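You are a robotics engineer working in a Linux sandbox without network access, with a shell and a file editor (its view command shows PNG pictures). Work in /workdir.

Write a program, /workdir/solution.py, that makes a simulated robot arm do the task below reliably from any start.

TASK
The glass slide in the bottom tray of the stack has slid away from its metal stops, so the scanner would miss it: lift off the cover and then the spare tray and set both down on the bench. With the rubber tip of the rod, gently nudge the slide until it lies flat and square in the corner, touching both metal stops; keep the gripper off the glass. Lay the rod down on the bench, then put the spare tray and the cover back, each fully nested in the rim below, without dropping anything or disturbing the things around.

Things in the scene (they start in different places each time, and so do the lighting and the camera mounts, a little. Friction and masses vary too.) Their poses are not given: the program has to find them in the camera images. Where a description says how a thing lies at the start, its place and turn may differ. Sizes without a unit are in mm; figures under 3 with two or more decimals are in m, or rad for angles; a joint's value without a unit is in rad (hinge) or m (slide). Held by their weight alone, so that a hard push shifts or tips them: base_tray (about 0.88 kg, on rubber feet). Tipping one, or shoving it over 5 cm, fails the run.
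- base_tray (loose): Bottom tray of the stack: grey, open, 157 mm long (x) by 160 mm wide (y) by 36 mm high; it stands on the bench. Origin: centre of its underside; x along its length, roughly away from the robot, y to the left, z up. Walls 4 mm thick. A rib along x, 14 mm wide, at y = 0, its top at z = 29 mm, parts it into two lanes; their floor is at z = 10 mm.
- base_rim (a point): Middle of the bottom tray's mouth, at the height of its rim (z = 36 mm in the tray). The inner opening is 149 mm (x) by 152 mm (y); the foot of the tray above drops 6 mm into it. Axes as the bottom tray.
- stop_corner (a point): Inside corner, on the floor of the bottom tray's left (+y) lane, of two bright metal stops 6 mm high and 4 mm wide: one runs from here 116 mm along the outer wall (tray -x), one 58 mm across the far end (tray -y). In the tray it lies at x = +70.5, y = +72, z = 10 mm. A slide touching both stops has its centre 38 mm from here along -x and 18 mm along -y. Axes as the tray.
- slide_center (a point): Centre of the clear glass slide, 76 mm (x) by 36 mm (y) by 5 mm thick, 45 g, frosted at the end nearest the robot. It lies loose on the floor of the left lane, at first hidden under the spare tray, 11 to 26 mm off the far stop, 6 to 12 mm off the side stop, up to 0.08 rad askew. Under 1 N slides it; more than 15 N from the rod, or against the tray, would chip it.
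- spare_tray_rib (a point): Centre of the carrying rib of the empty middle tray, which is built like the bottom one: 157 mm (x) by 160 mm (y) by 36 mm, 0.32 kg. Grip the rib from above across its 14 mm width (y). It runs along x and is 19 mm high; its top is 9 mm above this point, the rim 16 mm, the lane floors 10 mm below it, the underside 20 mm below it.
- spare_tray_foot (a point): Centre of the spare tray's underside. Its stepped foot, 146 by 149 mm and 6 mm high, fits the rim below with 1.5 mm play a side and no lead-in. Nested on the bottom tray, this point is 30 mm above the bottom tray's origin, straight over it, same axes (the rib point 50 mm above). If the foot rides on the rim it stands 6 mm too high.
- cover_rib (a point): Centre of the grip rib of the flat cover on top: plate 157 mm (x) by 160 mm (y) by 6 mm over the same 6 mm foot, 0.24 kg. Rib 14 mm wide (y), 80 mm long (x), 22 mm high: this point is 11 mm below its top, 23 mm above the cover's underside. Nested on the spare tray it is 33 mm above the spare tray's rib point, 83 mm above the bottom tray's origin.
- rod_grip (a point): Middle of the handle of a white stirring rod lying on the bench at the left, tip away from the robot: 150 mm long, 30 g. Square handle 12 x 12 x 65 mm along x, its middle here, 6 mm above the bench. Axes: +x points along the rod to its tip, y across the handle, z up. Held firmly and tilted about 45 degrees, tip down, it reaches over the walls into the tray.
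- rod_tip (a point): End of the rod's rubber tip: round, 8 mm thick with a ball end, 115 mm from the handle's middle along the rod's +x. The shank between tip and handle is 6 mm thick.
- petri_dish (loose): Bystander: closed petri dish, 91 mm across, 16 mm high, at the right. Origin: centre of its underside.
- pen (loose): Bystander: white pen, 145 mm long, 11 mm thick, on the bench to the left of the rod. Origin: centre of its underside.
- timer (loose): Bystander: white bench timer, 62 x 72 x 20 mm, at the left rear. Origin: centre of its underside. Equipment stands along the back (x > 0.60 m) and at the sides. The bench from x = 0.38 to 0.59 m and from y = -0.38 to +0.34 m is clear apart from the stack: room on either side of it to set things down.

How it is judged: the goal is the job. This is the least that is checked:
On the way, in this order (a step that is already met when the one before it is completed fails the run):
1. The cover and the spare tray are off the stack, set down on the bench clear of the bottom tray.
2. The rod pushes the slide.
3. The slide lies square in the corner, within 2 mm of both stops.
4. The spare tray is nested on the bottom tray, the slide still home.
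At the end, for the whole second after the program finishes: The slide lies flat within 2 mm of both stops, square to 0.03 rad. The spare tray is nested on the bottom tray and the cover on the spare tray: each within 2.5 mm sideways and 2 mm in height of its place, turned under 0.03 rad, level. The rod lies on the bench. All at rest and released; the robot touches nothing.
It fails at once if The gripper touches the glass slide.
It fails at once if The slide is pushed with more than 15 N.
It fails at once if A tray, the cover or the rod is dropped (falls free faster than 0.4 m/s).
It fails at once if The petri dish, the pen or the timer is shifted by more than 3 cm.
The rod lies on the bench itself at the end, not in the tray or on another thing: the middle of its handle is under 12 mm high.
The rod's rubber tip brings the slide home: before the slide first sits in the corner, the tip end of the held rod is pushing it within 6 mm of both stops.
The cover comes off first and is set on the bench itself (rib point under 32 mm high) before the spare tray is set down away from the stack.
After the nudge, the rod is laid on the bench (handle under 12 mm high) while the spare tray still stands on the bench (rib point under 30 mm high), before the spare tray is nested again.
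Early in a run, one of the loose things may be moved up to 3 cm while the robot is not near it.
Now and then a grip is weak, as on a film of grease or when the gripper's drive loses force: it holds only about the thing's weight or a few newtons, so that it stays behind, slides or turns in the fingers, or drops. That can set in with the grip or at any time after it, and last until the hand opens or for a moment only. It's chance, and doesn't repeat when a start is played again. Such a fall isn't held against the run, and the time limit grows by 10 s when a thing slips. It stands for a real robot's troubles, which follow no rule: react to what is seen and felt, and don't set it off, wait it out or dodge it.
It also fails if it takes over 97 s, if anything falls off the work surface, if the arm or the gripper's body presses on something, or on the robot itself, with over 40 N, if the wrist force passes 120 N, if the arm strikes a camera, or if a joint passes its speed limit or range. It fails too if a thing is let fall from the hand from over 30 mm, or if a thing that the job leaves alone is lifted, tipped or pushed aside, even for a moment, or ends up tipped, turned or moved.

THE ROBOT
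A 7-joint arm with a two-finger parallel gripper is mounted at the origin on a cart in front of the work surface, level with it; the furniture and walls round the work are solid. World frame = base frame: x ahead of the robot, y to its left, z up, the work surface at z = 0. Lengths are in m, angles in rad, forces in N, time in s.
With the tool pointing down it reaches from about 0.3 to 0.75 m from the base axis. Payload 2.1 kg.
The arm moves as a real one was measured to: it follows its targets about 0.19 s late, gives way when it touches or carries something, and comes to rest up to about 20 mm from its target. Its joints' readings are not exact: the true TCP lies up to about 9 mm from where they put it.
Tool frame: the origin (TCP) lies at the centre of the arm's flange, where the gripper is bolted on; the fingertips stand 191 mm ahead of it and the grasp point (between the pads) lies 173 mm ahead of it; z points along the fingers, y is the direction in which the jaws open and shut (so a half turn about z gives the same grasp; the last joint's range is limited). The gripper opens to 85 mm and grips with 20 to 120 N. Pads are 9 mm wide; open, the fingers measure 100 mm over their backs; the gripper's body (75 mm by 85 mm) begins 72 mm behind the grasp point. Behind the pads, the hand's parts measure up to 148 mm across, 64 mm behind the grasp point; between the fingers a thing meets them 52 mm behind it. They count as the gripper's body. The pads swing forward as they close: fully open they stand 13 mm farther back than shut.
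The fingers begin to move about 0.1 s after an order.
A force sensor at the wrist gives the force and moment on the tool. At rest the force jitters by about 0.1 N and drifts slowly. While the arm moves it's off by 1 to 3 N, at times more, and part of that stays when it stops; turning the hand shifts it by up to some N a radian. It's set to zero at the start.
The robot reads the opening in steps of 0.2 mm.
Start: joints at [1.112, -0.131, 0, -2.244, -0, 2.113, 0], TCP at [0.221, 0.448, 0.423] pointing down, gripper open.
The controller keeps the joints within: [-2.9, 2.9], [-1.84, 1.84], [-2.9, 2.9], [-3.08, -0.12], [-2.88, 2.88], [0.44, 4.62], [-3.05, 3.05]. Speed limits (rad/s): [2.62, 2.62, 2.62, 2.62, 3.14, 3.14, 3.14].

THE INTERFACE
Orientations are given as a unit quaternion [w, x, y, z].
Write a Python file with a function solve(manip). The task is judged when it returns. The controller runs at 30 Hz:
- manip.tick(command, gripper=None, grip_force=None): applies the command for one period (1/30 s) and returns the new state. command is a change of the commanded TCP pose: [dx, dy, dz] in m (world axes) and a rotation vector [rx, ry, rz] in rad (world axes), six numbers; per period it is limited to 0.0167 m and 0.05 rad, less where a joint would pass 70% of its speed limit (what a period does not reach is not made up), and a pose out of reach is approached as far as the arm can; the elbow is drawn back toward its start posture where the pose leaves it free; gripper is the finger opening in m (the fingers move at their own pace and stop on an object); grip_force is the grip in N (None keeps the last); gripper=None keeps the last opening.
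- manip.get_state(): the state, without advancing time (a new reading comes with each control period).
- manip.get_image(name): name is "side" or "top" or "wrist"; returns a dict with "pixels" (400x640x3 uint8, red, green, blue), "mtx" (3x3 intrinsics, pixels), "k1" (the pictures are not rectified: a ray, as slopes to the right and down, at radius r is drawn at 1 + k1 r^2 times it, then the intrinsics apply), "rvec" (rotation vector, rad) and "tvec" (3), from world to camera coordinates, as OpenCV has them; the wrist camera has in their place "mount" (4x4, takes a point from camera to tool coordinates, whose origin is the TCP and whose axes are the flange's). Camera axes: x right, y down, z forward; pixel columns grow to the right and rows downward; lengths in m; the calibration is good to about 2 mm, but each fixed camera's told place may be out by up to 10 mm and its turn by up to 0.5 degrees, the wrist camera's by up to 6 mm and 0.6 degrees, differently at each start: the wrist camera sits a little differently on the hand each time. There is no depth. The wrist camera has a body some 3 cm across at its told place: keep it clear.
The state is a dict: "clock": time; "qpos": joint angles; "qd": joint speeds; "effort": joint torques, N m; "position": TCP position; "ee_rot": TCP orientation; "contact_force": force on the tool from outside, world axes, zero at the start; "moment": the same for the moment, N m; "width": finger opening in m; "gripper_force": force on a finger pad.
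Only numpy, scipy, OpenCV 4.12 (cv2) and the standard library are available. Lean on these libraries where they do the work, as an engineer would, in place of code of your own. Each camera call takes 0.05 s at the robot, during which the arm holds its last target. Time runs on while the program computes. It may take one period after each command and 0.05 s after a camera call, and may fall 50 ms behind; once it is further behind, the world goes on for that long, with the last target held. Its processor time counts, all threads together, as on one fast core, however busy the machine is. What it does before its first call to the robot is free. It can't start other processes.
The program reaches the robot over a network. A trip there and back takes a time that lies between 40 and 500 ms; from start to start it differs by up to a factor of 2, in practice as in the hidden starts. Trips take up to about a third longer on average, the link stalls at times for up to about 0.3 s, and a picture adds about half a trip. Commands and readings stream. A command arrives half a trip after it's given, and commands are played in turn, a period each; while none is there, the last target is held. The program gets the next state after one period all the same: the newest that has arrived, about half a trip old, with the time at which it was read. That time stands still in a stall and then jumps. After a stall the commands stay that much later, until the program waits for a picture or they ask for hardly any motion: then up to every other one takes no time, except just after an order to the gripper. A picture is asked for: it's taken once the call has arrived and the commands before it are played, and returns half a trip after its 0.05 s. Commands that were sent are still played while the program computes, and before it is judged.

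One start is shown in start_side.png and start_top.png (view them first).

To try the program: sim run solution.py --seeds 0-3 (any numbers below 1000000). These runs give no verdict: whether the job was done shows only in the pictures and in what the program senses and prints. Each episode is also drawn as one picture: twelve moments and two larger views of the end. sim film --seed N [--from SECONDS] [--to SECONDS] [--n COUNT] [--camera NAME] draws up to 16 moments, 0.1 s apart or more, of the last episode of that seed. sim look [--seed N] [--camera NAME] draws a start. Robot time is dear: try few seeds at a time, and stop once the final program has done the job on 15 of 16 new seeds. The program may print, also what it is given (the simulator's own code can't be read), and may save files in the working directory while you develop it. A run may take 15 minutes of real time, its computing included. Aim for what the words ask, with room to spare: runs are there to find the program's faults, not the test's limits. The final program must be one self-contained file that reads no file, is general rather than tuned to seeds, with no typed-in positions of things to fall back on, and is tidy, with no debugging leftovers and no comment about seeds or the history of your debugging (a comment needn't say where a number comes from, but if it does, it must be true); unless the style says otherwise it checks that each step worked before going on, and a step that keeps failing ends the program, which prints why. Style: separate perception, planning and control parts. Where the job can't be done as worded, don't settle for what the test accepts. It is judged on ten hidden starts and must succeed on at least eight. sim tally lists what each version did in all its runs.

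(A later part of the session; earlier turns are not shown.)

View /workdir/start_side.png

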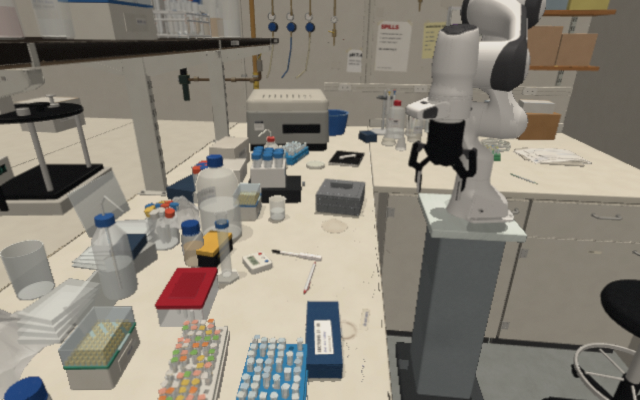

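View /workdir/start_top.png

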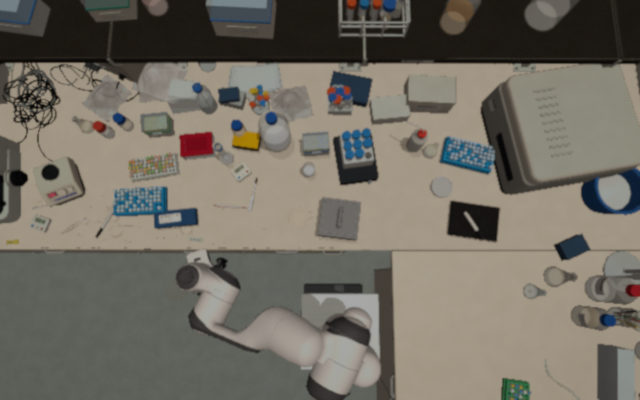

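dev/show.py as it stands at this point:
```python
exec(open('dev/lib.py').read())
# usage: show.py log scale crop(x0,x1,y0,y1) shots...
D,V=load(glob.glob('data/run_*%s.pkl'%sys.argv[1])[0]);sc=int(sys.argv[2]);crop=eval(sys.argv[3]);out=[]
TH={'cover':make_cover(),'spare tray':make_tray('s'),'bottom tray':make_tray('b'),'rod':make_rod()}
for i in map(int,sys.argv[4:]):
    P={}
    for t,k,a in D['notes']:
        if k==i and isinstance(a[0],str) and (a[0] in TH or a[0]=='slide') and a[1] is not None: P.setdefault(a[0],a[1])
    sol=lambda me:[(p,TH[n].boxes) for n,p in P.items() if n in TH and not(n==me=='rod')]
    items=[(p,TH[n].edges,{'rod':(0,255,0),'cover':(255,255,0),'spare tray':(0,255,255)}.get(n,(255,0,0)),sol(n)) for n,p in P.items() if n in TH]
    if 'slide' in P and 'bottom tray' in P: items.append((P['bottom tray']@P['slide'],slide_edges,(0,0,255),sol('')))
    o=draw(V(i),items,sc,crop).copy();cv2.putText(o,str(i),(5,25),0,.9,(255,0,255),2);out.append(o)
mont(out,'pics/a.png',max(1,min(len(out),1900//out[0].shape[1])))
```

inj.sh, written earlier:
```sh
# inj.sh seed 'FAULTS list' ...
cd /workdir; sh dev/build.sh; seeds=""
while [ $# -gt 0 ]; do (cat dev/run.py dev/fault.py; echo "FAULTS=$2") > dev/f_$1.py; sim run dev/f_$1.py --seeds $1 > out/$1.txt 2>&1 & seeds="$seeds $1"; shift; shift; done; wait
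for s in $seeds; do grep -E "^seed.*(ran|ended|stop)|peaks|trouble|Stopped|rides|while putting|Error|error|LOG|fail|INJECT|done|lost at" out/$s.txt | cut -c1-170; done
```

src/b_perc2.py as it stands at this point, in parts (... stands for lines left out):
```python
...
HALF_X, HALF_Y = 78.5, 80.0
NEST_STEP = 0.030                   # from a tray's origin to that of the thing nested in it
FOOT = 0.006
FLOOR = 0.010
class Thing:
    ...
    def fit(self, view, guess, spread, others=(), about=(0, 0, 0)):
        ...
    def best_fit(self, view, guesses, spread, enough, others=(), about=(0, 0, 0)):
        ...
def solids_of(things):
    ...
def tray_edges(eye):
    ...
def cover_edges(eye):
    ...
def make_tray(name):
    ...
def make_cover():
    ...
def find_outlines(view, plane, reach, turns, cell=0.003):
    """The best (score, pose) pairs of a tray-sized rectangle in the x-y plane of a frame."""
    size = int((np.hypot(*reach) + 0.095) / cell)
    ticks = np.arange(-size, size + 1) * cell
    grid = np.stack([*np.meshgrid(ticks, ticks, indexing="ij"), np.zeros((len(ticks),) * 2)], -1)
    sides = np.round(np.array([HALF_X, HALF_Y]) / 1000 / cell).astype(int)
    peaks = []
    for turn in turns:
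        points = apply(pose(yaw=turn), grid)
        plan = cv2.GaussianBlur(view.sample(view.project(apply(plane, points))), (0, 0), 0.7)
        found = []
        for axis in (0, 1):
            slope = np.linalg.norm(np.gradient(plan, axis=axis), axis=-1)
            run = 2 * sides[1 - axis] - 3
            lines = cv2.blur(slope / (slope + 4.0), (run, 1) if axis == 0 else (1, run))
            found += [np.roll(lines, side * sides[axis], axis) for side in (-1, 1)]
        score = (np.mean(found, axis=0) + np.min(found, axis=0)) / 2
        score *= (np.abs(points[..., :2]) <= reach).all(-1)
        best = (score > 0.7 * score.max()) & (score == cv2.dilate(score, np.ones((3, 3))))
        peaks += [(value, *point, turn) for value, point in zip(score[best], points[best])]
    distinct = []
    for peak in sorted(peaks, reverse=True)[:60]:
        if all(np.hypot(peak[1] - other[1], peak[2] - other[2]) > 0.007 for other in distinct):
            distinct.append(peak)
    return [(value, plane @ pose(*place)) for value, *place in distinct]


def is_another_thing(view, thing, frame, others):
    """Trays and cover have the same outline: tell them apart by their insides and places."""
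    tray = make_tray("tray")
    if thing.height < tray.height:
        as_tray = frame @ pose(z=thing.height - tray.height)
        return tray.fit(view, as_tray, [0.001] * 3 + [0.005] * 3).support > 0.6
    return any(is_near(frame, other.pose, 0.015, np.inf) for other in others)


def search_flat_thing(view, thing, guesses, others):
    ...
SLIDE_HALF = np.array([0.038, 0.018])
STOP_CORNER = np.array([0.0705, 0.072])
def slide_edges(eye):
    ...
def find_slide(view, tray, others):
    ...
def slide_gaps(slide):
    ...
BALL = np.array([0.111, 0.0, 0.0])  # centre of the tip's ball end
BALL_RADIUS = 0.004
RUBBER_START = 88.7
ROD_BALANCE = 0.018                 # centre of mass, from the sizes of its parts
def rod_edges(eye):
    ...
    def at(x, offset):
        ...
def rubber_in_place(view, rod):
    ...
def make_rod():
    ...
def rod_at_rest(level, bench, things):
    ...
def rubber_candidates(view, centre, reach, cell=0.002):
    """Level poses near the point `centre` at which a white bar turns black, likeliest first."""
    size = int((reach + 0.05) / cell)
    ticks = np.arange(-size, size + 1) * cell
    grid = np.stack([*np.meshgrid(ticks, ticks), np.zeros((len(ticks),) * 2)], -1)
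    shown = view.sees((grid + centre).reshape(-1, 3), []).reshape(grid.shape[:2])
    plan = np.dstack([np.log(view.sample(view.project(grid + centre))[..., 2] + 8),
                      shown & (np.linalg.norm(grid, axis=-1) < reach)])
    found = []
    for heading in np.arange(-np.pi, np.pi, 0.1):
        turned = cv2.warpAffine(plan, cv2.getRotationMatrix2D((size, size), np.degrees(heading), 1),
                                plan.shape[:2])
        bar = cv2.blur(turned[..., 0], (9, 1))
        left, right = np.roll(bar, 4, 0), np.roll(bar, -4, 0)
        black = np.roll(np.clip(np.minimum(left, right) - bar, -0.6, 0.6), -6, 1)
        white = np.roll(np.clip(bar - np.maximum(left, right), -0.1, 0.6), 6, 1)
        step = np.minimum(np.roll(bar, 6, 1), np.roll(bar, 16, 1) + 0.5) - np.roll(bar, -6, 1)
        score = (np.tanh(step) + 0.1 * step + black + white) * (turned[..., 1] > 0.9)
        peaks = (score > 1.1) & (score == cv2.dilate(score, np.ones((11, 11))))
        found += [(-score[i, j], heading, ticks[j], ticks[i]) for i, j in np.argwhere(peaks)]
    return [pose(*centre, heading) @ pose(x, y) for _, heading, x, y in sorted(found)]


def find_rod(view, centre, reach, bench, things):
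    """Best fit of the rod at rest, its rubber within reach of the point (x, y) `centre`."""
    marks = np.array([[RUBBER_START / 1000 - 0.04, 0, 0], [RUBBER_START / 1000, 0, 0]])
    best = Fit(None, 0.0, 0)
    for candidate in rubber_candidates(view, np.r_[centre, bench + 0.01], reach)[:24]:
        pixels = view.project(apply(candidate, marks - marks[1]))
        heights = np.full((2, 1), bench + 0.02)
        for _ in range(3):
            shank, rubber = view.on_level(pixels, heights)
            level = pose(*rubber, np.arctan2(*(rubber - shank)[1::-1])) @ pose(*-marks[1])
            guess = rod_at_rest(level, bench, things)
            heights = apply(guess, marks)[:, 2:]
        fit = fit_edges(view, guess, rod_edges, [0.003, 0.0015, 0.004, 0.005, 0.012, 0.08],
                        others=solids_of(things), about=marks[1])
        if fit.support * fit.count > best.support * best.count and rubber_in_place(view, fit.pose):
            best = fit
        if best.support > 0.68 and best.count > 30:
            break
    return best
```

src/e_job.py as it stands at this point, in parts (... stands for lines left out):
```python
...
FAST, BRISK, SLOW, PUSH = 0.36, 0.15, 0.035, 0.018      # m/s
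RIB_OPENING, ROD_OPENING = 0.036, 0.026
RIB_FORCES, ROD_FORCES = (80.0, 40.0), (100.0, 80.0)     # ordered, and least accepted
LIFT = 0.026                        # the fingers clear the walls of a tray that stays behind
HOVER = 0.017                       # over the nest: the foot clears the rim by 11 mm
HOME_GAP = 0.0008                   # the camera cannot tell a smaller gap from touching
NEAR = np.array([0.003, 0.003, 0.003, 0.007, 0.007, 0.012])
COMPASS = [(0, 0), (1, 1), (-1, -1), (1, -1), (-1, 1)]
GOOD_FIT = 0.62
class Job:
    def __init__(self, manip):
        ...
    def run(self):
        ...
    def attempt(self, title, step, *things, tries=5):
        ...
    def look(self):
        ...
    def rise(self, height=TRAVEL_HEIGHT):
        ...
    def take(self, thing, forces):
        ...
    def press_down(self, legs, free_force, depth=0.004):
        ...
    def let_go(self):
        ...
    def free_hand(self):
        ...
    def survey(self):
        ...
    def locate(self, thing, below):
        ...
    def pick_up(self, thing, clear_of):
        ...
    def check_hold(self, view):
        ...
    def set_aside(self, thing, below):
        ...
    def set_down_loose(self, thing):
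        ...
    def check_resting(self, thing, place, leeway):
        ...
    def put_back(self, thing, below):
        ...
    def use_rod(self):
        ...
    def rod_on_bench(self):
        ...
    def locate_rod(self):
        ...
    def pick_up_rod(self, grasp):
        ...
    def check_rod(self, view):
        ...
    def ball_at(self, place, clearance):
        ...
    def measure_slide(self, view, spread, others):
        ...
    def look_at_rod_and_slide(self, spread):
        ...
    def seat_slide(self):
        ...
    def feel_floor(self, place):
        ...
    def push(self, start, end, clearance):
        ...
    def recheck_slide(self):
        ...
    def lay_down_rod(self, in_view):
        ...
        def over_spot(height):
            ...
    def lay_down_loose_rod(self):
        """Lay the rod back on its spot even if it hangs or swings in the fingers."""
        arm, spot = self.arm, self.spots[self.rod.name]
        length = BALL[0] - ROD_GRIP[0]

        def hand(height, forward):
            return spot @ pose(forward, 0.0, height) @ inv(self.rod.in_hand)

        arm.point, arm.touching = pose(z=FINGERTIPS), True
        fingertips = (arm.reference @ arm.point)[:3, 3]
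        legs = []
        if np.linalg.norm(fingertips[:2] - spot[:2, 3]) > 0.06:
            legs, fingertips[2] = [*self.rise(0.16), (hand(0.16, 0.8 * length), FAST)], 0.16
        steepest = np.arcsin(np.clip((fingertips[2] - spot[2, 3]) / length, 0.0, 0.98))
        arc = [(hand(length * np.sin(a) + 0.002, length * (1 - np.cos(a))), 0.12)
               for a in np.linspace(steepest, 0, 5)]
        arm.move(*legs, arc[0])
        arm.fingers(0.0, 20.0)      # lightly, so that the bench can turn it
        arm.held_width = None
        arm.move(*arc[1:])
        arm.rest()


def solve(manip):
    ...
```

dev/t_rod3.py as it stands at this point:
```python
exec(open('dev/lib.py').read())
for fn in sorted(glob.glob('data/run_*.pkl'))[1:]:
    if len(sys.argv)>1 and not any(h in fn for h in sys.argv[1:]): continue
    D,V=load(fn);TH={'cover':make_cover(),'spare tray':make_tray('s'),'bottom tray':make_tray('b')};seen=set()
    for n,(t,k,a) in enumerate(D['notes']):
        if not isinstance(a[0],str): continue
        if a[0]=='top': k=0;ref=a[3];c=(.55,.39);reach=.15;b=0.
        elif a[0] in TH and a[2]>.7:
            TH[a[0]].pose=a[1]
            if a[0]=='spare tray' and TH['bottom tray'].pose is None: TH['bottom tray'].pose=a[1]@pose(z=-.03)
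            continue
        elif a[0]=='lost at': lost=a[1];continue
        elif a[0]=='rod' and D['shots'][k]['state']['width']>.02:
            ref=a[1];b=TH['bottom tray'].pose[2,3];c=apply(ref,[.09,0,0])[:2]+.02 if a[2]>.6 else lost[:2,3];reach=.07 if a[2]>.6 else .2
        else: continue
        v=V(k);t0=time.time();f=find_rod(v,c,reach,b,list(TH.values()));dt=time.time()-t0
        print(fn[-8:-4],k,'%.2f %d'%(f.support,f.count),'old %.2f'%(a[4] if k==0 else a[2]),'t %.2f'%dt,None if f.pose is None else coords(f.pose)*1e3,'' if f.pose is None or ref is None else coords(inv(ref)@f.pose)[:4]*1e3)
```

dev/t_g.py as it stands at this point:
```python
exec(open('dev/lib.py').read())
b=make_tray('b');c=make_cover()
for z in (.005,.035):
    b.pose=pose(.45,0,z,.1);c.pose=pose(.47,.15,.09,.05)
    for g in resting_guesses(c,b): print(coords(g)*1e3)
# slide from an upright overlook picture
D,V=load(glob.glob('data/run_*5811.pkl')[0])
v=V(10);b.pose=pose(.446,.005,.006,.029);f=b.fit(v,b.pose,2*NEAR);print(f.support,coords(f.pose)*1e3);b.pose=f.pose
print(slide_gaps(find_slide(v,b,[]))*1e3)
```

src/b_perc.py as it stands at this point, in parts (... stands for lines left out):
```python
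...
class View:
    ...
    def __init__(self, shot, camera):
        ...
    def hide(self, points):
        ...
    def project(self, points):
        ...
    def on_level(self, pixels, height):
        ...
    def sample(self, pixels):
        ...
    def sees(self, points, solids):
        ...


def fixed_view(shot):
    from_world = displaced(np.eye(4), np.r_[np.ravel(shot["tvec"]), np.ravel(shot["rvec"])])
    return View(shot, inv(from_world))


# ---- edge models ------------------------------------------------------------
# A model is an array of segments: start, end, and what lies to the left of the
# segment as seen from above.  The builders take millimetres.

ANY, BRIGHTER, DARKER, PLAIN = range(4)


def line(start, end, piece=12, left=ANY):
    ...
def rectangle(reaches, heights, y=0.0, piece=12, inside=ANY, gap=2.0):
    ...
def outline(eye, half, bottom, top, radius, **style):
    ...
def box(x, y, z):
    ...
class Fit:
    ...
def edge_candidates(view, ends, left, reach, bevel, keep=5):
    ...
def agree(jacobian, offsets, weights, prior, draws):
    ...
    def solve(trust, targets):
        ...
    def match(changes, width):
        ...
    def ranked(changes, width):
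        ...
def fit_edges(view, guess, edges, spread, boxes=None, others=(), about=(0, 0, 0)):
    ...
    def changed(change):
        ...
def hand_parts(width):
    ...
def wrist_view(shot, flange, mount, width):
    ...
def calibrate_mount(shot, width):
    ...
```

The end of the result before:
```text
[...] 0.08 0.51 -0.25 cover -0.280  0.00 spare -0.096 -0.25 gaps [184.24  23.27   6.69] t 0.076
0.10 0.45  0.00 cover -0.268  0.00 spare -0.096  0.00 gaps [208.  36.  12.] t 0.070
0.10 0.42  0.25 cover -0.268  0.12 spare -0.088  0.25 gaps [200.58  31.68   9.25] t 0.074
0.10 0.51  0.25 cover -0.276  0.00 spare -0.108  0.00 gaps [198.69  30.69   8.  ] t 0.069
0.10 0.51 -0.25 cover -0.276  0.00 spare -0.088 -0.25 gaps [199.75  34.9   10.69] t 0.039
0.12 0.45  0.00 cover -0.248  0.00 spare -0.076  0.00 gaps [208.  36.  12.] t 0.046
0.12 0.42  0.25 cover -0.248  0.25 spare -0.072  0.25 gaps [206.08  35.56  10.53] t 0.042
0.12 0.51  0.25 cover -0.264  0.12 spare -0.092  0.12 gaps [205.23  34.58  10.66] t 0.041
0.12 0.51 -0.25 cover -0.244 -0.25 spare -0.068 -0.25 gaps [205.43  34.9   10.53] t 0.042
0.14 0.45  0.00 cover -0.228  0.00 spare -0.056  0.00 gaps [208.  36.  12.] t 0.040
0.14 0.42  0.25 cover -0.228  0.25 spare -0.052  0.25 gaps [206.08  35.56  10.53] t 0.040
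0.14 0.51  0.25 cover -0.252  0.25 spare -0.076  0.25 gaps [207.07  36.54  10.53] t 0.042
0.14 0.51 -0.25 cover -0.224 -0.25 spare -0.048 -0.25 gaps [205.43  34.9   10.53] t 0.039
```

```bash
cd /workdir && sh dev/inj.sh 24 "[('use_rod','rod',lambda j:True,False,.0121,30),('use_rod','rod',lambda j:j.slide is not None and j.arm.touching,False,.0119,30)]" 25 "[('use_rod','rod',lambda j:off(j)<.3,True,.0119,30)]" 26 "[('put_back','spare tray',lambda j:off(j)<.1,True,.0139,30),('put_back','cover',lambda j:off(j)<.01,True,.016,.2)]" 27 "[('use_rod','rod',lambda j:j.slide is not None and slide_gaps(j.slide)[1]<.002 and j.arm.touching,True,.014,.3)]"
```

```text
seed 24: ran (87.84 s, 1.25 s of it while the program computed)
  peaks (forces smoothed over 0.04 s; joint_speed as a share of its limit): {'wrist_N': 12.12, 'joint_speed': 0.6}
      0.5 s  done: find the stack
      7.9 s  done: set the cover aside
     11.4 s  trouble while trying to set the spare tray aside: the grip is weak
    12.0 #5 lost at [441.1  -1.8  36.4  24.  -16.5  -9.5]
     18.4 s  done: set the spare tray aside
    24.9 #10 INJECT use_rod rod 0.347
     25.1 s  trouble while trying to nudge the slide home and lay the rod down: the grip is weak
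    26.4 #10 lost at [428.  344.5  14.5  -3.5   1.   -0.3]
    36.9 #14 INJECT use_rod rod 0.071
     37.1 s  trouble while trying to nudge the slide home and lay the rod down: the grip is weak
    41.5 #14 lost at [427.5 343.1  14.1  -2.5   0.1  -5.6]
     66.3 s  done: nudge the slide home and lay the rod down
     77.2 s  done: nest the spare tray
     85.7 s  done: nest the cover
    LOG /workdir/data/run_223062_6572.pkl
seed 25: ran (69.68 s, 0.58 s of it while the program computed)
  peaks (forces smoothed over 0.04 s; joint_speed as a share of its limit): {'wrist_N': 8.47, 'joint_speed': 0.58}
      0.4 s  done: find the stack
      8.2 s  done: set the cover aside
     15.2 s  done: set the spare tray aside
     20.6 s  trouble while trying to nudge the slide home and lay the rod down: the grip is weak
    21.8 #8 lost at [467.6 418.   16.2  45.9   1.2  -0.9]
    29.1 #11 INJECT use_rod rod 0.298
     46.1 s  done: nudge the slide home and lay the rod down
     57.7 s  done: nest the spare tray
     67.5 s  done: nest the cover
    LOG /workdir/data/run_222973_1331.pkl
seed 26: ran (70.26 s, 0.68 s of it while the program computed)
  peaks (forces smoothed over 0.04 s; joint_speed as a share of its limit): {'wrist_N': 12.1, 'joint_speed': 0.57}
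      0.4 s  done: find the stack
      8.1 s  done: set the cover aside
     15.2 s  done: set the spare tray aside
     40.3 s  done: nudge the slide home and lay the rod down
    47.5 #16 INJECT put_back spare tray 0.096
     53.1 s  done: nest the spare tray
    59.5 #21 INJECT put_back cover 0.009
     59.9 s  trouble while trying to nest the cover: the grip is weak
    60.3 #21 lost at [502.8 -66.2  79.2  89.7 -18.3 -10.1]
     67.9 s  done: nest the cover
    LOG /workdir/data/run_222992_7223.pkl
seed 27: ran (90.57 s, 2.02 s of it while the program computed)
  peaks (forces smoothed over 0.04 s; joint_speed as a share of its limit): {'wrist_N': 9.63, 'joint_speed': 0.6}
      0.3 s  done: find the stack
      7.7 s  done: set the cover aside
     14.7 s  done: set the spare tray aside
    31.3 #12 INJECT use_rod rod 0.102
     31.8 s  trouble while trying to nudge the slide home and lay the rod down: the grip is weak
     31.9 s  while putting it down: it slipped out of the fingers
    31.9 #12 lost at [  454.1    52.7   117.9 -1584.5  1084.8    29.7]
     33.7 s  trouble while trying to nudge the slide home and lay the rod down: the rod is not in sight
     35.3 s  trouble while trying to nudge the slide home and lay the rod down: the rod is not in sight
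     68.2 s  done: nudge the slide home and lay the rod down
     79.6 s  done: nest the spare tray
     88.4 s  done: nest the cover
    LOG /workdir/data/run_223027_8383.pkl
```

```bash
cd /workdir && sed -n '/INJECT/,/done: nudge/p' out/27.txt | cut -c1-140 | head -50; python3 dev/show.py 223027_8383 1 0,640,0,400 13 14 15 16; sim film --seed 24 --from 36.5 --to 43 --n 12 --camera wrist; sed -n '/INJECT put_back cover/,$p' out/26.txt | cut -c1-140
```

```text
    31.3 #12 INJECT use_rod rod 0.102
     31.8 s  trouble while trying to nudge the slide home and lay the rod down: the grip is weak
     31.9 s  while putting it down: it slipped out of the fingers
    31.9 #12 lost at [  454.1    52.7   117.9 -1584.5  1084.8    29.7]
    33.7 #13 rod [  456.7   107.6    22.  -1652.1  -210.7   -40.5] 0.587 42
     33.7 s  trouble while trying to nudge the slide home and lay the rod down: the rod is not in sight
    35.3 #14 rod [ 533.8  -80.7   29.  1497.9 -304.4  -34.2] 0.588 45
     35.3 s  trouble while trying to nudge the slide home and lay the rod down: the rod is not in sight
    38.5 #15 rod [  454.4   108.4    29.1 -1617.8  -221.8    -2.9] 0.652 48
    41.4 #15 settle [-1.49 -0.9   0.43 -2.21  0.7   1.73] [ 0.71  0.28  0.67  1.59 -0.85  0.67] 0.325 trim [-0.61 -0.2   1.18 -2.26 -5.87 -0
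    41.8 #15 grip 7.399 99.837 [-0.61  0.03 -1.09 -0.12  2.83  0.99]
    46.2 #15 press [ 1.32  0.39 -5.57 -0.59  2.54  1.91] [-0.61 -0.23  2.54]
    48.6 #16 rod [452.4 323.   13.4  31.4  -0.6  -0.2] 0.864 48
    50.6 #16 settle [ 0.57 -0.82 -1.62 -1.93  2.61 -0.96] [ 0.88  0.33 -0.52 -0.43 -0.97  0.07] 0.733 trim [ 0.89  0.92  0.6   3.98 -6.2  -0
    51.0 #16 grip 4.832 101.103 [-0.65 -1.12 -0.69 -1.26  0.99 -0.18]
    52.0 #17 rod [452.  323.2  64.9  34.9   6.5  -0.3] 0.843 31
    52.0 #17 in hand [    6.1    -0.5   184.7  3135.   -607.8 -3139.1] change [0.42 0.58 0.02 5.6  6.74 0.02] True
    54.4 #18 rod [  437.3    32.    170.7 -1586.2  1094.6    27.3] 0.582 31
    54.4 #18 in hand [    6.2    -0.4   184.5  3136.1  -599.5 -3139.7] change [-0.21  0.15  0.09 -0.85 -8.26 -0.05] True
    54.4 #18 bottom tray [472.5 -45.1   5.9 -40.4 -13.3 -17. ] 0.908 128
    54.4 #18 slide [20.  53.6 10.  -5.   0.  -0. ] 0.862 34 1.95
    54.4 #18 gaps [12.61  0.59] ball [-36.16  23.57  67.06]
    56.1 #18 settle [-1.   -0.21  2.94 -0.27 -3.24  0.45] [-1.33 -0.27  0.61 -1.68  1.11 -0.17] 0.45 trim [ 0.06 -0.14  0.65 -4.61 -6.79 -1.
    57.2 #18 floor -0.765 1.284
    57.8 #18 settle [ 0.09 -0.22 -0.31 -1.68  1.   -0.72] [ 0.09 -0.22 -0.31 -1.68  1.   -0.72] 0.0 trim [ 0.03 -0.1   0.57 -5.36 -6.21 -1.3
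    58.8 #18 pushed [-0.05  2.53  0.14  2.82  1.84  0.67] [-0.03 -0.9   0.74]
    59.5 #19 rod [  494.1    31.5   119.7 -1593.4  1085.4    22.5] 0.679 31
    59.5 #19 in hand [   6.1   -0.2  184.6 3139.6 -601.1 3141.4] change [ 0.12  0.16 -0.02 -2.92  1.58 -0.04] True
    59.5 #19 bottom tray [472.4 -46.3   5.7 -39.9 -11.5 -15.8] 0.925 132
    59.5 #19 slide [18.9 53.8 10.  -0.5  0.  -0. ] 0.911 29 1.661
    59.5 #19 gaps [13.57  0.24] ball [19.59 26.58 16.07]
    61.3 #19 settle [ 0.79  1.17 -0.46  1.36  0.63 -2.48] [ 0.34  0.65 -0.42  1.37  0.4  -3.13] 0.075 trim [ 1.28  0.98  0.26 -5.01 -5.75 -0
    63.0 #19 pushed [ 2.09 -1.22  0.3  -1.82 -4.65  0.98] [-0.51 -0.05  0.11]
    63.8 #20 rod [  459.     54.5   118.3 -1588.5  1082.5    25.5] 0.513 31
    63.8 #20 in hand [    6.1    -0.3   184.7  3138.8  -600.5 -3141.4] change [ 0.01 -0.06 -0.04  0.65 -0.59 -0.05] True
    63.8 #20 bottom tray [473.  -45.2   6.3 -41.8 -14.2 -14.8] 0.86 127
    63.8 #20 slide [32.9 53.9 10.   1.9  0.  -0. ] 0.917 34 1.919
    63.8 #20 gaps [-0.4   0.13] ball [-16.7   46.79  14.9 ]
    66.6 #21 rod [463.1 321.   31.9 100.2   9.3  -5.9] 0.831 31
    66.6 #21 in hand [    6.2    -1.    184.9  3131.   -605.  -3136.9] change [ 0.02 -0.78 -0.25  6.43  4.5   0.08] True
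    67.6 #21 press [-0.94 -0.68 -2.54  3.94  0.19 -2.69] [0.19 0.23 1.43]
    68.2 #22 rod [463.8 322.8  13.1  94.8   4.2  -5. ] 0.817 41
    68.2 #22 in hand [    6.2    -0.6   184.9  3129.8  -605.5 -3133.7] change [ 0.04  0.35 -0.07  1.79  2.4   0.1 ] True
     68.2 s  done: nudge the slide home and lay the rod down
picture: /workdir/pics/part_3_24.png
    59.5 #21 INJECT put_back cover 0.009
     59.9 s  trouble while trying to nest the cover: the grip is weak
    60.3 #21 lost at [502.8 -66.2  79.2  89.7 -18.3 -10.1]
    61.6 #22 cover [507.7 -69.8  68.3  87.  -37.3 -19. ] 0.872 62
    63.2 #22 settle [ 1.37 -0.27  1.6   0.99  2.9   1.31] [ 1.23 -0.36  1.29  0.57  2.15  1.31] 0.2 trim [-0.19 -0.07 -0.42 -0.06  0.91 -0.0
    63.7 #22 grip 9.815 79.967 [ 0.01 -3.32 -0.69 -2.08  0.23 -3.12]
    64.5 #23 cover [508.7 -66.7  94.6  88.8 -11.5   2.8] 0.822 41
    64.5 #23 in hand [  -0.3    0.   207.2    0.2   10.5 3141.4] change [ -0.22   3.26   1.05   2.79 -11.02   1.96]
    65.4 #24 cover [516.8 -64.6  82.5  92.2 -14.6  -9.4] 0.886 41
    65.4 #24 in hand [  -0.2    0.   207.1    0.2   14.3 3141.4] change [ 0.07  0.01  0.09  0.04 -3.77  0.01]
    65.4 #24 spare tray [502.7 -67.8  36.9  89.  -12.  -10.1] 0.968 38
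    66.3 #24 settle [0.64 0.17 0.78 0.67 1.14 2.05] [0.29 0.12 0.29 0.8  1.76 1.31] 0.142 trim [-0.31 -0.17  0.74 -0.85  1.32  0.13]
    67.3 #24 press [ 0.25  0.01 -2.39  0.67  2.39 -0.28] [-0.4   0.12  1.21]
    67.3 #24 nest -0.615 [-0.05  0.17 -0.04]
    67.9 #25 cover [500.7 -67.8  66.3  91.  -12.4 -11.8] 0.818 41
    67.9 #25 resting [-1.65 -0.14 -0.59  1.96 -0.46 -1.7 ]
     67.9 s  done: nest the cover
    LOG /workdir/data/run_222992_7223.pkl
seed 26 drawn, picture: /workdir/pics/film_21_26.png
1 run
```

View /workdir/pics/a.png

View /workdir/pics/part_3_24.png

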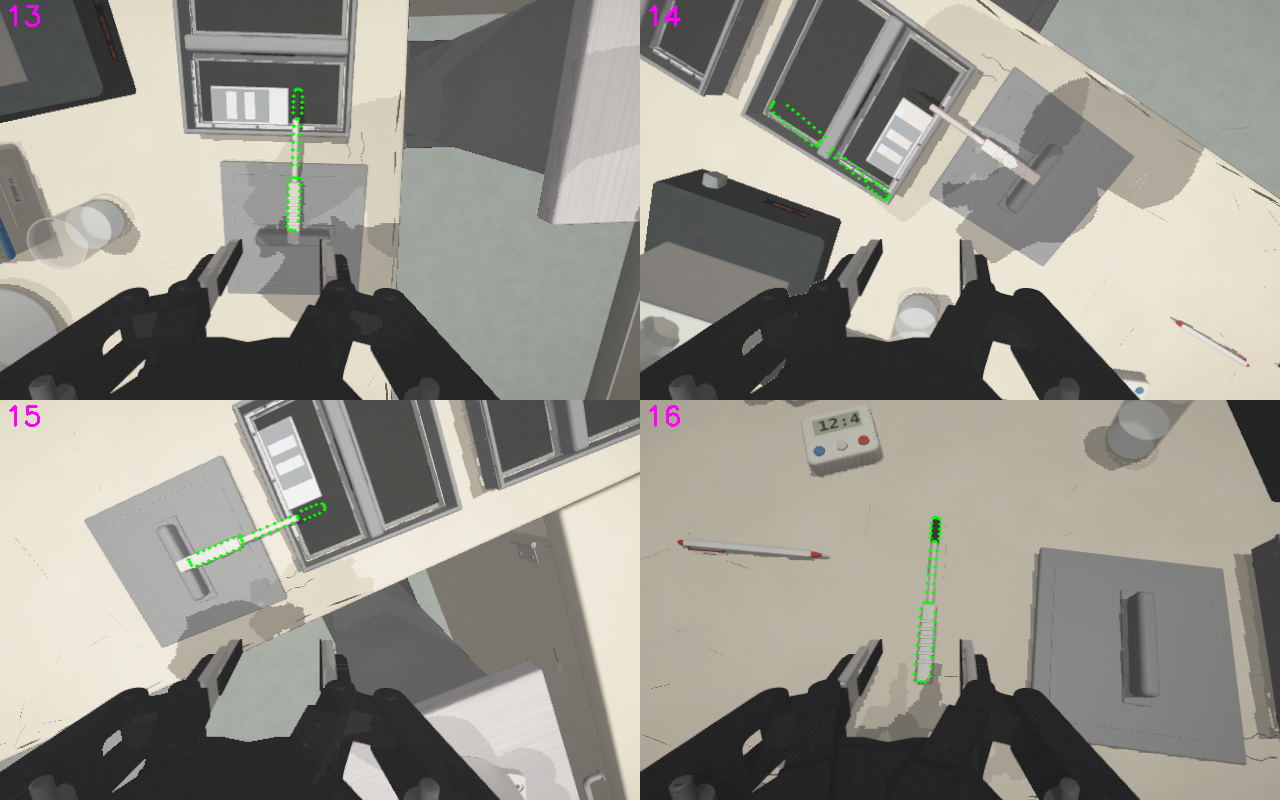

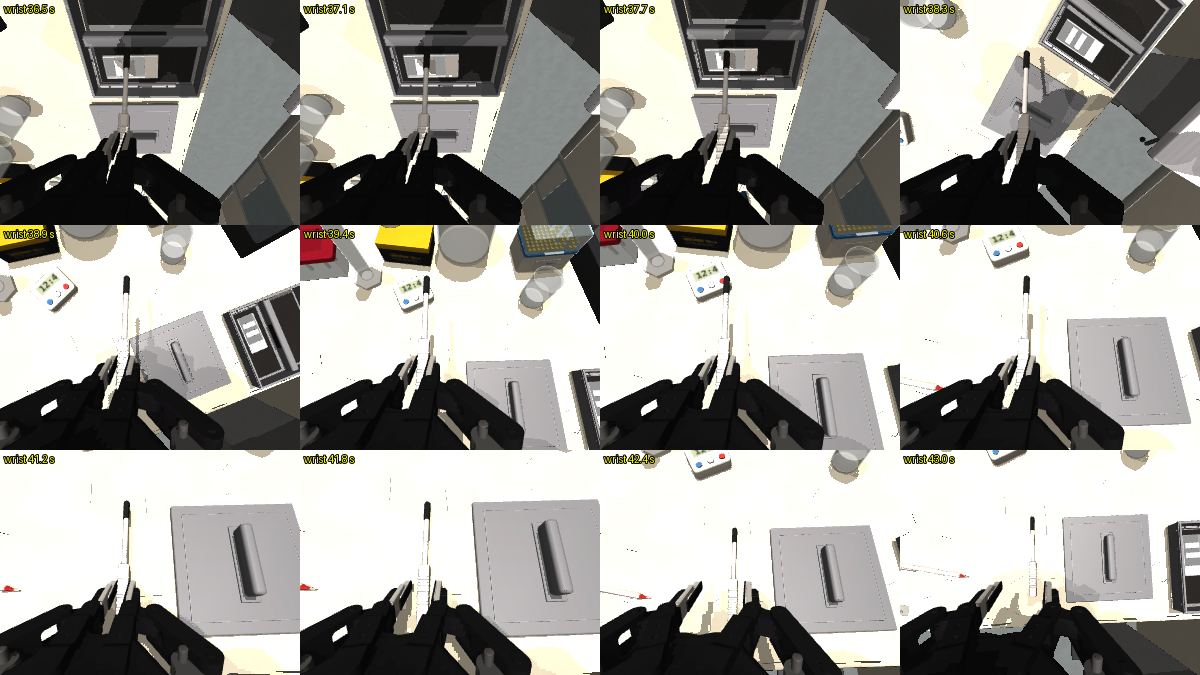

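```bash
cd /workdir && python3 - <<'E'
p='/workdir/src/b_perc2.py';s=open(p).read()
s=s[:s.index('def find_rod(')]+'''def find_rod(view, centre, reach, bench, things):
    """Best fit of the rod at rest, its rubber within reach of the point (x, y) `centre`."""
    marks = np.array([[RUBBER_START / 1000 - 0.04, 0, 0], [RUBBER_START / 1000, 0, 0]])

    def resting_pose(pixels, height):
        heights = np.full((2, 1), height)
        for _ in range(3):
            shank, rubber = view.on_level(pixels, heights)
            level = pose(*rubber, np.arctan2(*(rubber - shank)[1::-1])) @ pose(*-marks[1])
            rest = rod_at_rest(level, bench, things)
            heights = apply(rest, marks)[:, 2:]
        return rest

    best = Fit(None, 0.0, 0)
    for candidate in rubber_candidates(view, np.r_[centre, bench + 0.01], reach)[:20]:
        pixels = view.project(apply(candidate, marks - marks[1]))
        low, high = resting_pose(pixels, bench + 0.06), resting_pose(pixels, bench)
        for guess in [low] if is_near(low, high, 0.003, 0.03) else [low, high]:
            fit = fit_edges(view, guess, rod_edges, [0.003, 0.0015, 0.004, 0.005, 0.012, 0.08],
                            others=solids_of(things), about=marks[1])
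            if fit.support * fit.count > best.support * best.count and rubber_in_place(view, fit.pose):
                best = fit
        if best.support > 0.68 and best.count > 30:
            break
    return best
'''
open(p,'w').write(s)
p='/workdir/src/e_job.py';s=open(p).read()
s=s.replace("hand(0.16, 0.8 * length)","hand(0.16, 0.4 * length)").replace("length * (1 - np.cos(a)))","length * (1 - np.cos(a)) / 2)")
open(p,'w').write(s)
E
sed -i 's/c=apply(ref,\[.09,0,0\])\[:2\]+.02 if a\[2\]>.6 else lost\[:2,3\]/c=apply(ref,[.09,0,0])[:2]+.02 if a[2]>.66 else lost[:2,3]/; s/reach=.07 if a\[2\]>.6 /reach=.07 if a[2]>.66 /; s/\[.width.\]>.02:/["width"]>.035:/' dev/t_rod3.py; python3 dev/t_rod3.py 8383 222602_8159 222524
```

```text
5811 0 0.71 42 old 0.71 t 0.25 [469.95 460.32   3.69 -22.01  -4.99   0.67] [-0.27 -0.07  0.39  0.13]
5811 8 0.76 31 old 0.76 t 0.14 [448.79 428.92  13.    -7.09  -1.89  -0.03] [ 0.02 -0.01 -0.04  0.08]
5811 9 0.74 48 old 0.74 t 0.15 [447.2  429.98  12.36  -7.6   -5.13   2.49] [-0.04 -0.03  0.11  0.56]
5811 11 0.87 47 old 0.87 t 0.14 [  384.9    235.26    12.52 -1119.64  -102.2      7.95] [ 0.06 -0.01  0.09 -0.13]
5811 12 0.73 48 old 0.73 t 0.14 [ 438.61  437.54   12.52 -117.22   -1.35    0.17] [-0.01 -0.02  0.03 -0.1 ]
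8159 0 0.77 46 old 0.77 t 0.13 [501.33 390.04   4.56  86.89  -5.67   0.64] [ 0.21 -0.02 -0.19  0.11]
8159 10 0.80 35 old 0.82 t 0.13 [500.11 360.13  12.59  78.6   -5.39  -0.62] [ 0.15  0.96 -0.43 -9.08]
8159 11 0.86 48 old 0.86 t 0.13 [498.48 359.79  12.11  85.54  -7.88   0.41] [-0.04 -0.03  0.09 -0.86]
8159 14 0.84 48 old 0.83 t 0.09 [  496.06   175.25    28.31 -1488.67  -217.82   -15.99] [-0.5   0.06 -0.76  2.33]
8159 15 0.88 48 old 0.88 t 0.17 [489.76 360.28  13.73  99.91  -7.79   0.25] [ 0.03  0.01 -0.09 -0.06]
8159 20 0.91 48 old 0.91 t 0.07 [ 374.71  283.42   11.61 -208.91 -109.16   -4.55] [ 0.    0.    0.   -0.45]
8159 21 0.86 48 old 0.86 t 0.18 [490.6  359.49  13.91 139.28  -6.99  -0.16] [-0.01  0.    0.02 -0.21]
8383 0 0.74 47 old 0.73 t 0.19 [469.23 348.98   3.73 106.28  -4.5   -0.73] [ 0.89 -0.14 -0.78 -0.14]
8383 8 0.76 40 old 0.78 t 0.12 [463.78 320.85  13.45 104.01  -0.62   0.87] [ 0.53 -0.02 -1.05 -0.3 ]
8383 9 0.90 48 old 0.90 t 0.09 [462.82 322.19  13.81  89.86   4.97  -0.69] [-0.03  0.06  0.12 -1.17]
8383 13 0.65 45 old 0.59 t 1.05 [  456.57   107.3     23.12 -1637.83  -227.95   -47.52] [ 0.53 -0.16  1.06 13.21]
8383 14 0.56 47 old 0.59 t 1.23 [ 530.95  -82.72   32.17 1457.85 -235.09  -23.55] [ -1.17   2.54   3.75 -36.62]
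8383 15 0.65 48 old 0.65 t 1.37 [  454.44   108.39    29.15 -1617.7   -221.97    -3.01] [0.01 0.   0.02 0.13]
8383 16 0.86 48 old 0.86 t 0.13 [452.46 322.99  13.21  31.06  -0.99  -0.22] [ 0.07  0.02 -0.18 -0.31]
```

```bash
cd /workdir && cat > dev/t_rod4.py <<'E'
exec(open('dev/lib.py').read())
D,V=load(glob.glob('data/run_223027*')[0]);TH={'cover':make_cover(),'spare tray':make_tray('s'),'bottom tray':make_tray('b')}
for t,k,a in D['notes']:
    if k<13 and isinstance(a[0],str) and a[0] in TH and a[2]>.7: TH[a[0]].pose=a[1]
for n in TH: print(n,coords(TH[n].pose)*1e3)
_fe=fit_edges
def fit_edges(v,g,*a,**k):
    f=_fe(v,g,*a,**k)
    if f.support>.5: print('  ',coords(g)*1e3,coords(f.pose)*1e3,'%.2f'%f.support,f.count,rubber_in_place(v,f.pose))
    return f
for k in (13,14,15):
    print(k,[coords(c)[[0,1,3]]*1e3 for c in rubber_candidates(V(k),np.r_[.45,.03,.016],.2)[:8]]);find_rod(V(k),(.45,.03),.2,.006,list(TH.values()))
E
python3 dev/t_rod4.py
```

```text
cover [459.46 151.66   5.16 -38.79  -8.23   0.19]
spare tray [ 461.39 -241.77    5.57  -40.11   -3.93   -9.17]
bottom tray [472.36 -46.32   5.76 -39.9  -12.46 -15.78]
13 [array([  555.43,     9.42, -1341.59]), array([  555.12,    13.07, -1241.59]), array([  546.83,     3.08, -1941.59]), array([ 546.  ,  -12.51, 1858.41]), array([  546.41,     3.37, -2041.59]), array([ 554.79,  -16.46, 1258.41]), array([  554.66,   -14.89, -1441.59]), array([  555.17,    -7.07, -1341.59])]
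   [ 531.53  -81.27   31.81 1480.36 -300.      0.  ] [ 544.99  -77.03   33.57 1613.55 -297.9   -39.5 ] 0.64 36 False
14 [array([ 544.87,   -8.68, 1858.41]), array([ 545.65,    2.08, 1958.41]), array([ 545.38,  -13.15, 1958.41]), array([ 554.62,    2.52, 1258.41]), array([  546.1 ,     1.22, -1941.59]), array([ 545.68,  -12.91, 1758.41]), array([  553.94,     7.01, -1341.59]), array([  553.68,    -9.48, -1341.59])]
   [ 562.14  -80.12   28.48 1986.49 -500.      0.  ] [ 547.4   -89.72   33.33 1740.08 -491.57  117.42] 0.57 44 False
   [ 522.81  -79.12   31.81 1382.27 -300.      0.  ] [ 533.65  -80.64   29.38 1499.22 -306.68  -34.78] 0.57 46 True
   [ 555.35  -85.57   32.58 1897.49 -600.     -0.  ] [ 548.25  -85.19   31.78 1795.68 -597.92   57.29] 0.60 43 False
   [  471.12   118.53    45.26 -1841.59     0.       0.  ] [  454.98   114.98    41.1  -1629.25    -4.59    -0.01] 0.51 47 True
   [  471.62   103.06    30.08 -1855.41  -220.       0.  ] [  455.27   106.76    29.52 -1634.6   -214.02   -47.25] 0.60 48 True
15 [array([ 548.73,    4.45, 2158.41]), array([ 547.23,    4.6 , 2058.41]), array([  545.5 ,     1.59, -2041.59]), array([  546.1 ,     1.22, -1941.59]), array([ 547.84,    7.3 , 1958.41]), array([ 554.88,   13.52, 1358.41]), array([  546.36,     3.25, -1841.59]), array([ 549.68,    3.17, 2258.41])]
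   [ 577.3   -70.32   24.48 2062.28 -360.      0.  ] [ 578.64  -70.94   24.71 2075.87 -360.1    -4.79] 0.56 11 False
   [ 531.74  -75.09   33.02 1464.08 -320.      0.  ] [ 536.64  -76.88   35.08 1511.52 -319.38  -14.91] 0.82 8 False
   [ 599.92  -60.48   22.7  2329.33 -320.      0.  ] [ 596.68  -64.17   24.21 2259.3  -319.63   22.02] 0.51 11 False
   [ 523.71  -74.45   33.02 1362.46 -320.      0.  ] [ 528.11  -75.46   33.72 1413.22 -319.35  -15.96] 0.90 8 False
   [  463.68   107.32    30.08 -1735.46  -220.       0.  ] [  454.39   108.73    35.07 -1617.44  -212.4    -26.68] 0.62 48 True
   [  455.8    108.41    29.96 -1637.66  -200.       0.  ] [  454.44   108.8     28.1  -1618.03  -205.42    -2.54] 0.64 48 True
   [  471.45   105.64    30.08 -1833.7   -220.       0.  ] [  454.36   108.22    23.33 -1619.72  -227.98   -48.1 ] 0.68 45 True
   [ 567.18  -71.86   26.52 1987.89 -440.      0.  ] [ 575.12  -70.6    27.66 2087.38 -438.01  -42.32] 0.56 11 False
```

```bash
cd /workdir && python3 - <<'E'
p='/workdir/src/b_perc2.py';s=open(p).read()
s=s[:s.index('        bar = cv2.blur(turned')]+'''        bar = cv2.blur(turned[..., 0], (9, 1))
        beside = np.array([np.roll(bar, side * 4, 0) for side in (-1, 1)])
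        black = np.clip(beside.min(0) - bar, -0.6, 0.6)
        white = np.clip(bar - beside.max(0), -0.3, 0.4)
        shank = [np.roll(bar, behind, 1) for behind in (6, 14, 22)]
        step = np.min([shank[0], shank[1] + 0.5, shank[2] + 0.5], axis=0) - np.roll(bar, -6, 1)
        score = np.tanh(step) + 0.1 * step + np.roll(black, -6, 1)
        score += 0.5 * sum(np.roll(white, behind, 1) for behind in (6, 14, 22))
        score *= turned[..., 1] > 0.9
        peaks = (score > 1.0) & (score == cv2.dilate(score, np.ones((11, 11))))
        found += [(score[i, j], *apply(pose(*centre, heading), [ticks[j], ticks[i], 0]), heading)
                  for i, j in np.argwhere(peaks)]
    return [pose(*place) for _, *place in distinct_peaks(found, 0.012)]


def find_rod(view, centre, reach, bench, things):
    """Best fit of the rod at rest, its rubber within reach of the point (x, y) `centre`."""
    marks = np.array([[RUBBER_START / 1000 - 0.04, 0, 0], [RUBBER_START / 1000, 0, 0]])

    def fit_at_rest(seen, height):
        """Fit from the resting pose, sought from this height, that looks like the pose `seen`."""
        pixels, heights = view.project(apply(seen, marks)), np.full((2, 1), height)
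        for _ in range(3):
            shank, rubber = view.on_level(pixels, heights)
            level = pose(*rubber, np.arctan2(*(rubber - shank)[1::-1])) @ pose(*-marks[1])
            rest = rod_at_rest(level, bench, things)
            heights = apply(rest, marks)[:, 2:]
        fit = fit_edges(view, rest, rod_edges, [0.003, 0.0015, 0.004, 0.005, 0.012, 0.08],
                        others=solids_of(things), about=marks[1])
        return fit if rubber_in_place(view, fit.pose) else Fit(None, 0.0, 0)

    best = Fit(None, 0.0, 0)
    for candidate in rubber_candidates(view, np.r_[centre, bench + 0.01], reach)[:24]:
        first = fit_at_rest(candidate @ pose(*-marks[1]), bench + 0.02)
        if first.support > 0.4:
            again = [fit_at_rest(first.pose, bench + height) for height in (0.0, 0.06)]
            best = max(best, first, *again, key=lambda fit: fit.support * fit.count)
        if best.support > 0.68 and best.count > 30:
            break
    return best
'''
old=s[s.index('    distinct = []'):s.index('def is_another_thing')]
s=s.replace(old,'''    return [(value, plane @ pose(*place)) for value, *place in distinct_peaks(peaks, 0.007)]


''')
open(p,'w').write(s)
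p='/workdir/src/b_perc.py';s=open(p).read()
s=s.replace('''# ---- edge models ---''','''def distinct_peaks(peaks, apart):
    """Of the tuples (score, x, y, ...), those with no better one close by, best first."""
    kept = []
    for peak in sorted(peaks, reverse=True)[:300]:
        if all(np.hypot(peak[1] - other[1], peak[2] - other[2]) > apart for other in kept):
            kept.append(peak)
    return kept


# ---- edge models ---''')
open(p,'w').write(s)
E
python3 dev/t_rod4.py; python3 dev/t_rod3.py | awk '{ if ($3<0.75 || $8>0.3) print }' | cut -c1-170
```

```text
cover [459.46 151.66   5.16 -38.79  -8.23   0.19]
spare tray [ 461.39 -241.77    5.57  -40.11   -3.93   -9.17]
bottom tray [472.36 -46.32   5.76 -39.9  -12.46 -15.78]
13 [array([ 555.57,    7.23, 1358.41]), array([  554.66,   -14.89, -1441.59]), array([ 553.7 ,  -39.42, 1358.41]), array([  647.48,     3.54, -2041.59]), array([ 608.77,   -4.83, -541.59]), array([  449.05,    36.25, -1741.59]), array([  452.31,    90.49, -1741.59]), array([  552.7 ,   -61.04, -1541.59])]
   [ 531.92  -79.57   32.58 1480.61 -300.      0.  ] [ 544.93  -76.99   33.74 1613.36 -297.99  -39.38] 0.64 36 False
   [ 523.28 -121.21   47.52 1349.7    20.      0.  ] [ 528.76 -125.04   51.02 1418.53   19.64    1.37] 0.55 21 True
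   [ 530.16 -125.6    47.16 1418.48  100.      0.  ] [ 528.98 -125.93   51.41 1393.21   99.3    -2.52] 0.58 19 True
   [ 530.08 -125.57   47.16 1418.48  100.      0.  ] [ 529.01 -125.91   51.52 1394.15   99.29   -2.42] 0.51 21 True
   [  472.03   103.94    30.08 -1851.69  -220.       0.  ] [  456.56   107.28    23.14 -1638.19  -228.01   -47.45] 0.65 45 True
   [  456.3    109.11    29.96 -1636.77  -200.       0.  ] [  456.8    107.55    21.89 -1638.34  -213.52    -0.16] 0.62 42 True
   [  456.3    109.11    29.96 -1636.77  -200.       0.  ] [  456.8    107.55    21.89 -1638.34  -213.52    -0.16] 0.62 42 True
14 [array([  553.45,   -21.1 , -1441.59]), array([478.1 , -44.5 , 158.41]), array([  451.29,    84.57, -1741.59]), array([ 544.56,   -7.01, 1758.41]), array([451.48, -42.68, 158.41]), array([ 553.62,    7.66, 1358.41]), array([ 608.76,   52.29, -441.59]), array([  546.54,    21.26, -2041.59])]
   [ 530.05  -75.5    33.02 1487.46 -320.      0.  ] [ 543.41  -75.97   36.   1624.65 -318.11  -43.48] 0.69 41 False
   [ 310.82  -33.05   21.49   26.38 -280.     -0.  ] [ 312.03  -35.03   18.27   59.1  -280.     -9.04] 0.55 16 True
   [ 309.69  -34.51   21.49   59.77 -280.     -0.  ] [ 312.2   -34.12   19.67   53.49 -280.05    1.73] 0.55 16 True
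   [ 309.69  -34.51   21.49   59.77 -280.     -0.  ] [ 312.2   -34.12   19.67   53.49 -280.05    1.73] 0.55 16 True
   [  456.75   106.23    30.08 -1654.49  -220.       0.  ] [  455.26   106.61    29.45 -1633.67  -218.4     -5.04] 0.60 48 True
   [  455.34   108.29    29.96 -1632.66  -200.       0.  ] [  455.25   106.93    29.81 -1632.43  -197.77    -0.62] 0.60 48 True
   [  455.34   108.29    29.96 -1632.66  -200.       0.  ] [  455.25   106.93    29.81 -1632.43  -197.77    -0.62] 0.60 48 True
15 [array([  536.79,    11.04, -1241.59]), array([  555.37,    36.1 , -1341.59]), array([ 348.28,  136.9 , 1758.41]), array([  548.35,    24.82, -2041.59]), array([ 362.2 ,  137.57, 2458.41]), array([  447.08,    36.59, -1741.59]), array([  447.01,    24.43, -1741.59]), array([ 392.06, -121.34, -141.59])]
   [  462.79   121.08    45.26 -1741.59     0.       0.  ] [  454.88   113.15    41.   -1623.01     1.64     0.58] 0.73 47 True
   [  454.94   112.85    45.26 -1622.99     0.       0.  ] [  454.87   111.25    45.49 -1621.99    -5.86    -0.03] 0.80 48 True
   [  454.94   112.85    45.26 -1622.99     0.       0.  ] [  454.87   111.25    45.49 -1621.99    -5.86    -0.03] 0.80 48 True
7287 0 0.79 46 old 0.80 t 0.42 [484.89 427.22   6.41 168.45  -3.46   0.57] [-2.65  0.07  1.64  0.24]
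_533 0 0.91 47 old 0.82 t 0.43 [445.17 367.84   7.05 246.3  -22.05  -0.36] [-5.23  0.42  2.04  5.24]
3245 0 0.79 47 old 0.82 t 0.49 [489.59 387.41   4.77 154.48  10.88  -0.09] [ 0.2   0.06  0.43 -0.71]
8537 0 0.72 47 old 0.75 t 0.42 [487.92 365.55   4.84 242.99   2.28   0.38] [ 0.91 -0.13 -0.5  -0.87]
5250 0 0.75 46 old 0.73 t 0.42 [514.33 398.01   6.78 -14.97   6.44  -1.13] [-1.98 -0.1   1.97  0.32]
3845 0 0.00 0 old 0.47 t 0.65 None 
3845 8 0.52 22 old 0.91 t 0.50 [417.64 449.74  14.4  472.57  -2.31   0.03] [  0.47 -21.47   2.03 192.57]
6_17 0 0.84 47 old 0.76 t 0.38 [474.79 383.73   5.85 291.51 -21.31  -0.15] [-5.2   0.28  1.16  5.36]
9102 0 0.64 48 old 0.65 t 1.13 [486.74 338.17   5.52 322.47  -5.03  -0.33] [-0.3  -0.01 -0.1   0.58]
8159 12 0.83 34 old 0.36 t 0.39 [  502.63   176.79    31.76 -1604.63  -240.       9.19] [-246.2   -61.8    18.49 -246.49]
8159 13 0.81 33 old 0.34 t 0.38 [  500.72   177.62    31.71 -1591.81  -240.1      6.92] [-244.75  -63.98   18.77 -232.05]
8159 14 0.79 33 old 0.33 t 0.40 [  500.72   178.13    31.83 -1591.11  -239.42     6.35] [-246.19  -62.57   17.73 -236.75]
5811 0 0.71 42 old 0.71 t 0.21 [469.33 460.23   4.3  -21.44  -4.16   0.63] [-0.49 -0.08  0.43  0.04]
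5811 16 0.85 17 old 0.48 t 0.90 [  380.12   253.98    11.54 -1365.34     0.46     0.  ] [  203.09     4.89     0.31 -3095.7 ]
5811 17 0.41 48 old 0.27 t 0.93 [ 423.35   93.56   50.74 -582.24  269.03  -15.31] [  -25.11  -307.64    35.34 -2310.97]
5811 18 0.83 15 old 0.47 t 1.04 [  379.34   253.78    11.08 -1364.45     0.91     0.  ] [  203.13     5.31    -0.21 -3093.36]
5811 0 0.71 42 old 0.71 t 0.22 [469.33 460.23   4.3  -21.44  -4.16   0.63] [-0.88 -0.16  1.    0.71]
5811 9 0.74 48 old 0.74 t 0.13 [447.2  430.07  12.42  -8.69  -4.67   2.12] [-0.05  0.06  0.17 -0.54]
5811 12 0.72 48 old 0.73 t 0.13 [ 438.61  437.56   12.5  -116.91   -1.44    0.21] [-0.02 -0.    0.01  0.21]
6259 0 0.73 46 old 0.72 t 0.41 [456.63 412.1    6.12 233.08  -7.95   0.87] [-3.06  0.1   1.14  1.91]
8159 0 0.78 46 old 0.77 t 0.40 [499.65 390.02   6.23  86.6   -3.81   0.4 ] [-1.45  0.11  1.49 -0.18]
8159 14 0.85 48 old 0.83 t 0.31 [  495.94   174.92    29.18 -1489.66  -231.62     5.18] [ 0.01 -0.09  0.    1.11]
1331 0 0.73 46 old 0.78 t 0.27 [469.83 435.04   5.27  36.99  -1.71  -0.45] [ 3.4  -0.09  1.47  0.5 ]
7223 0 0.78 47 old 0.77 t 0.47 [460.83 364.52   5.17 345.75  -8.39  -0.73] [-1.7   0.46  1.52  0.35]
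7223 8 0.80 48 old 0.80 t 0.34 [458.8  371.61  11.99 348.54   0.86   0.33] [-0.01 -0.02  0.09  0.39]
8383 13 0.65 45 old 0.59 t 1.97 [  456.57   107.3     23.12 -1637.83  -227.95   -47.52] [ 0.53 -0.16  1.06 13.21]
8383 14 0.65 44 old 0.59 t 1.82 [  455.71   105.51    21.03 -1637.05  -225.55   -48.22] [  169.36    93.47   -58.42 -3114.05]
8383 15 0.80 48 old 0.65 t 0.91 [  454.87   111.25    45.5  -1622.      -5.84    -0.04] [ 0.8   0.25 16.6  -3.63]
6572 9 0.90 29 old 0.91 t 0.48 [429.45 344.32  12.24  -9.34  -1.55  -0.01] [ 0.06  0.09 -0.15 -0.86]
6572 10 0.84 48 old 0.84 t 0.33 [427.97 344.49  13.22  -2.12  -5.04   0.84] [-0.05 -0.02  0.21  0.29]
6572 11 0.90 48 old 0.90 t 0.31 [433.23 343.58   9.88 -13.12   3.43   0.04] [ 0.   -0.   -0.01  0.3 ]
6572 16 0.86 48 old 0.84 t 0.31 [427.88 343.5   13.37  -9.01  -1.35   0.99] [-0.22 -0.1   0.77  0.23]
```

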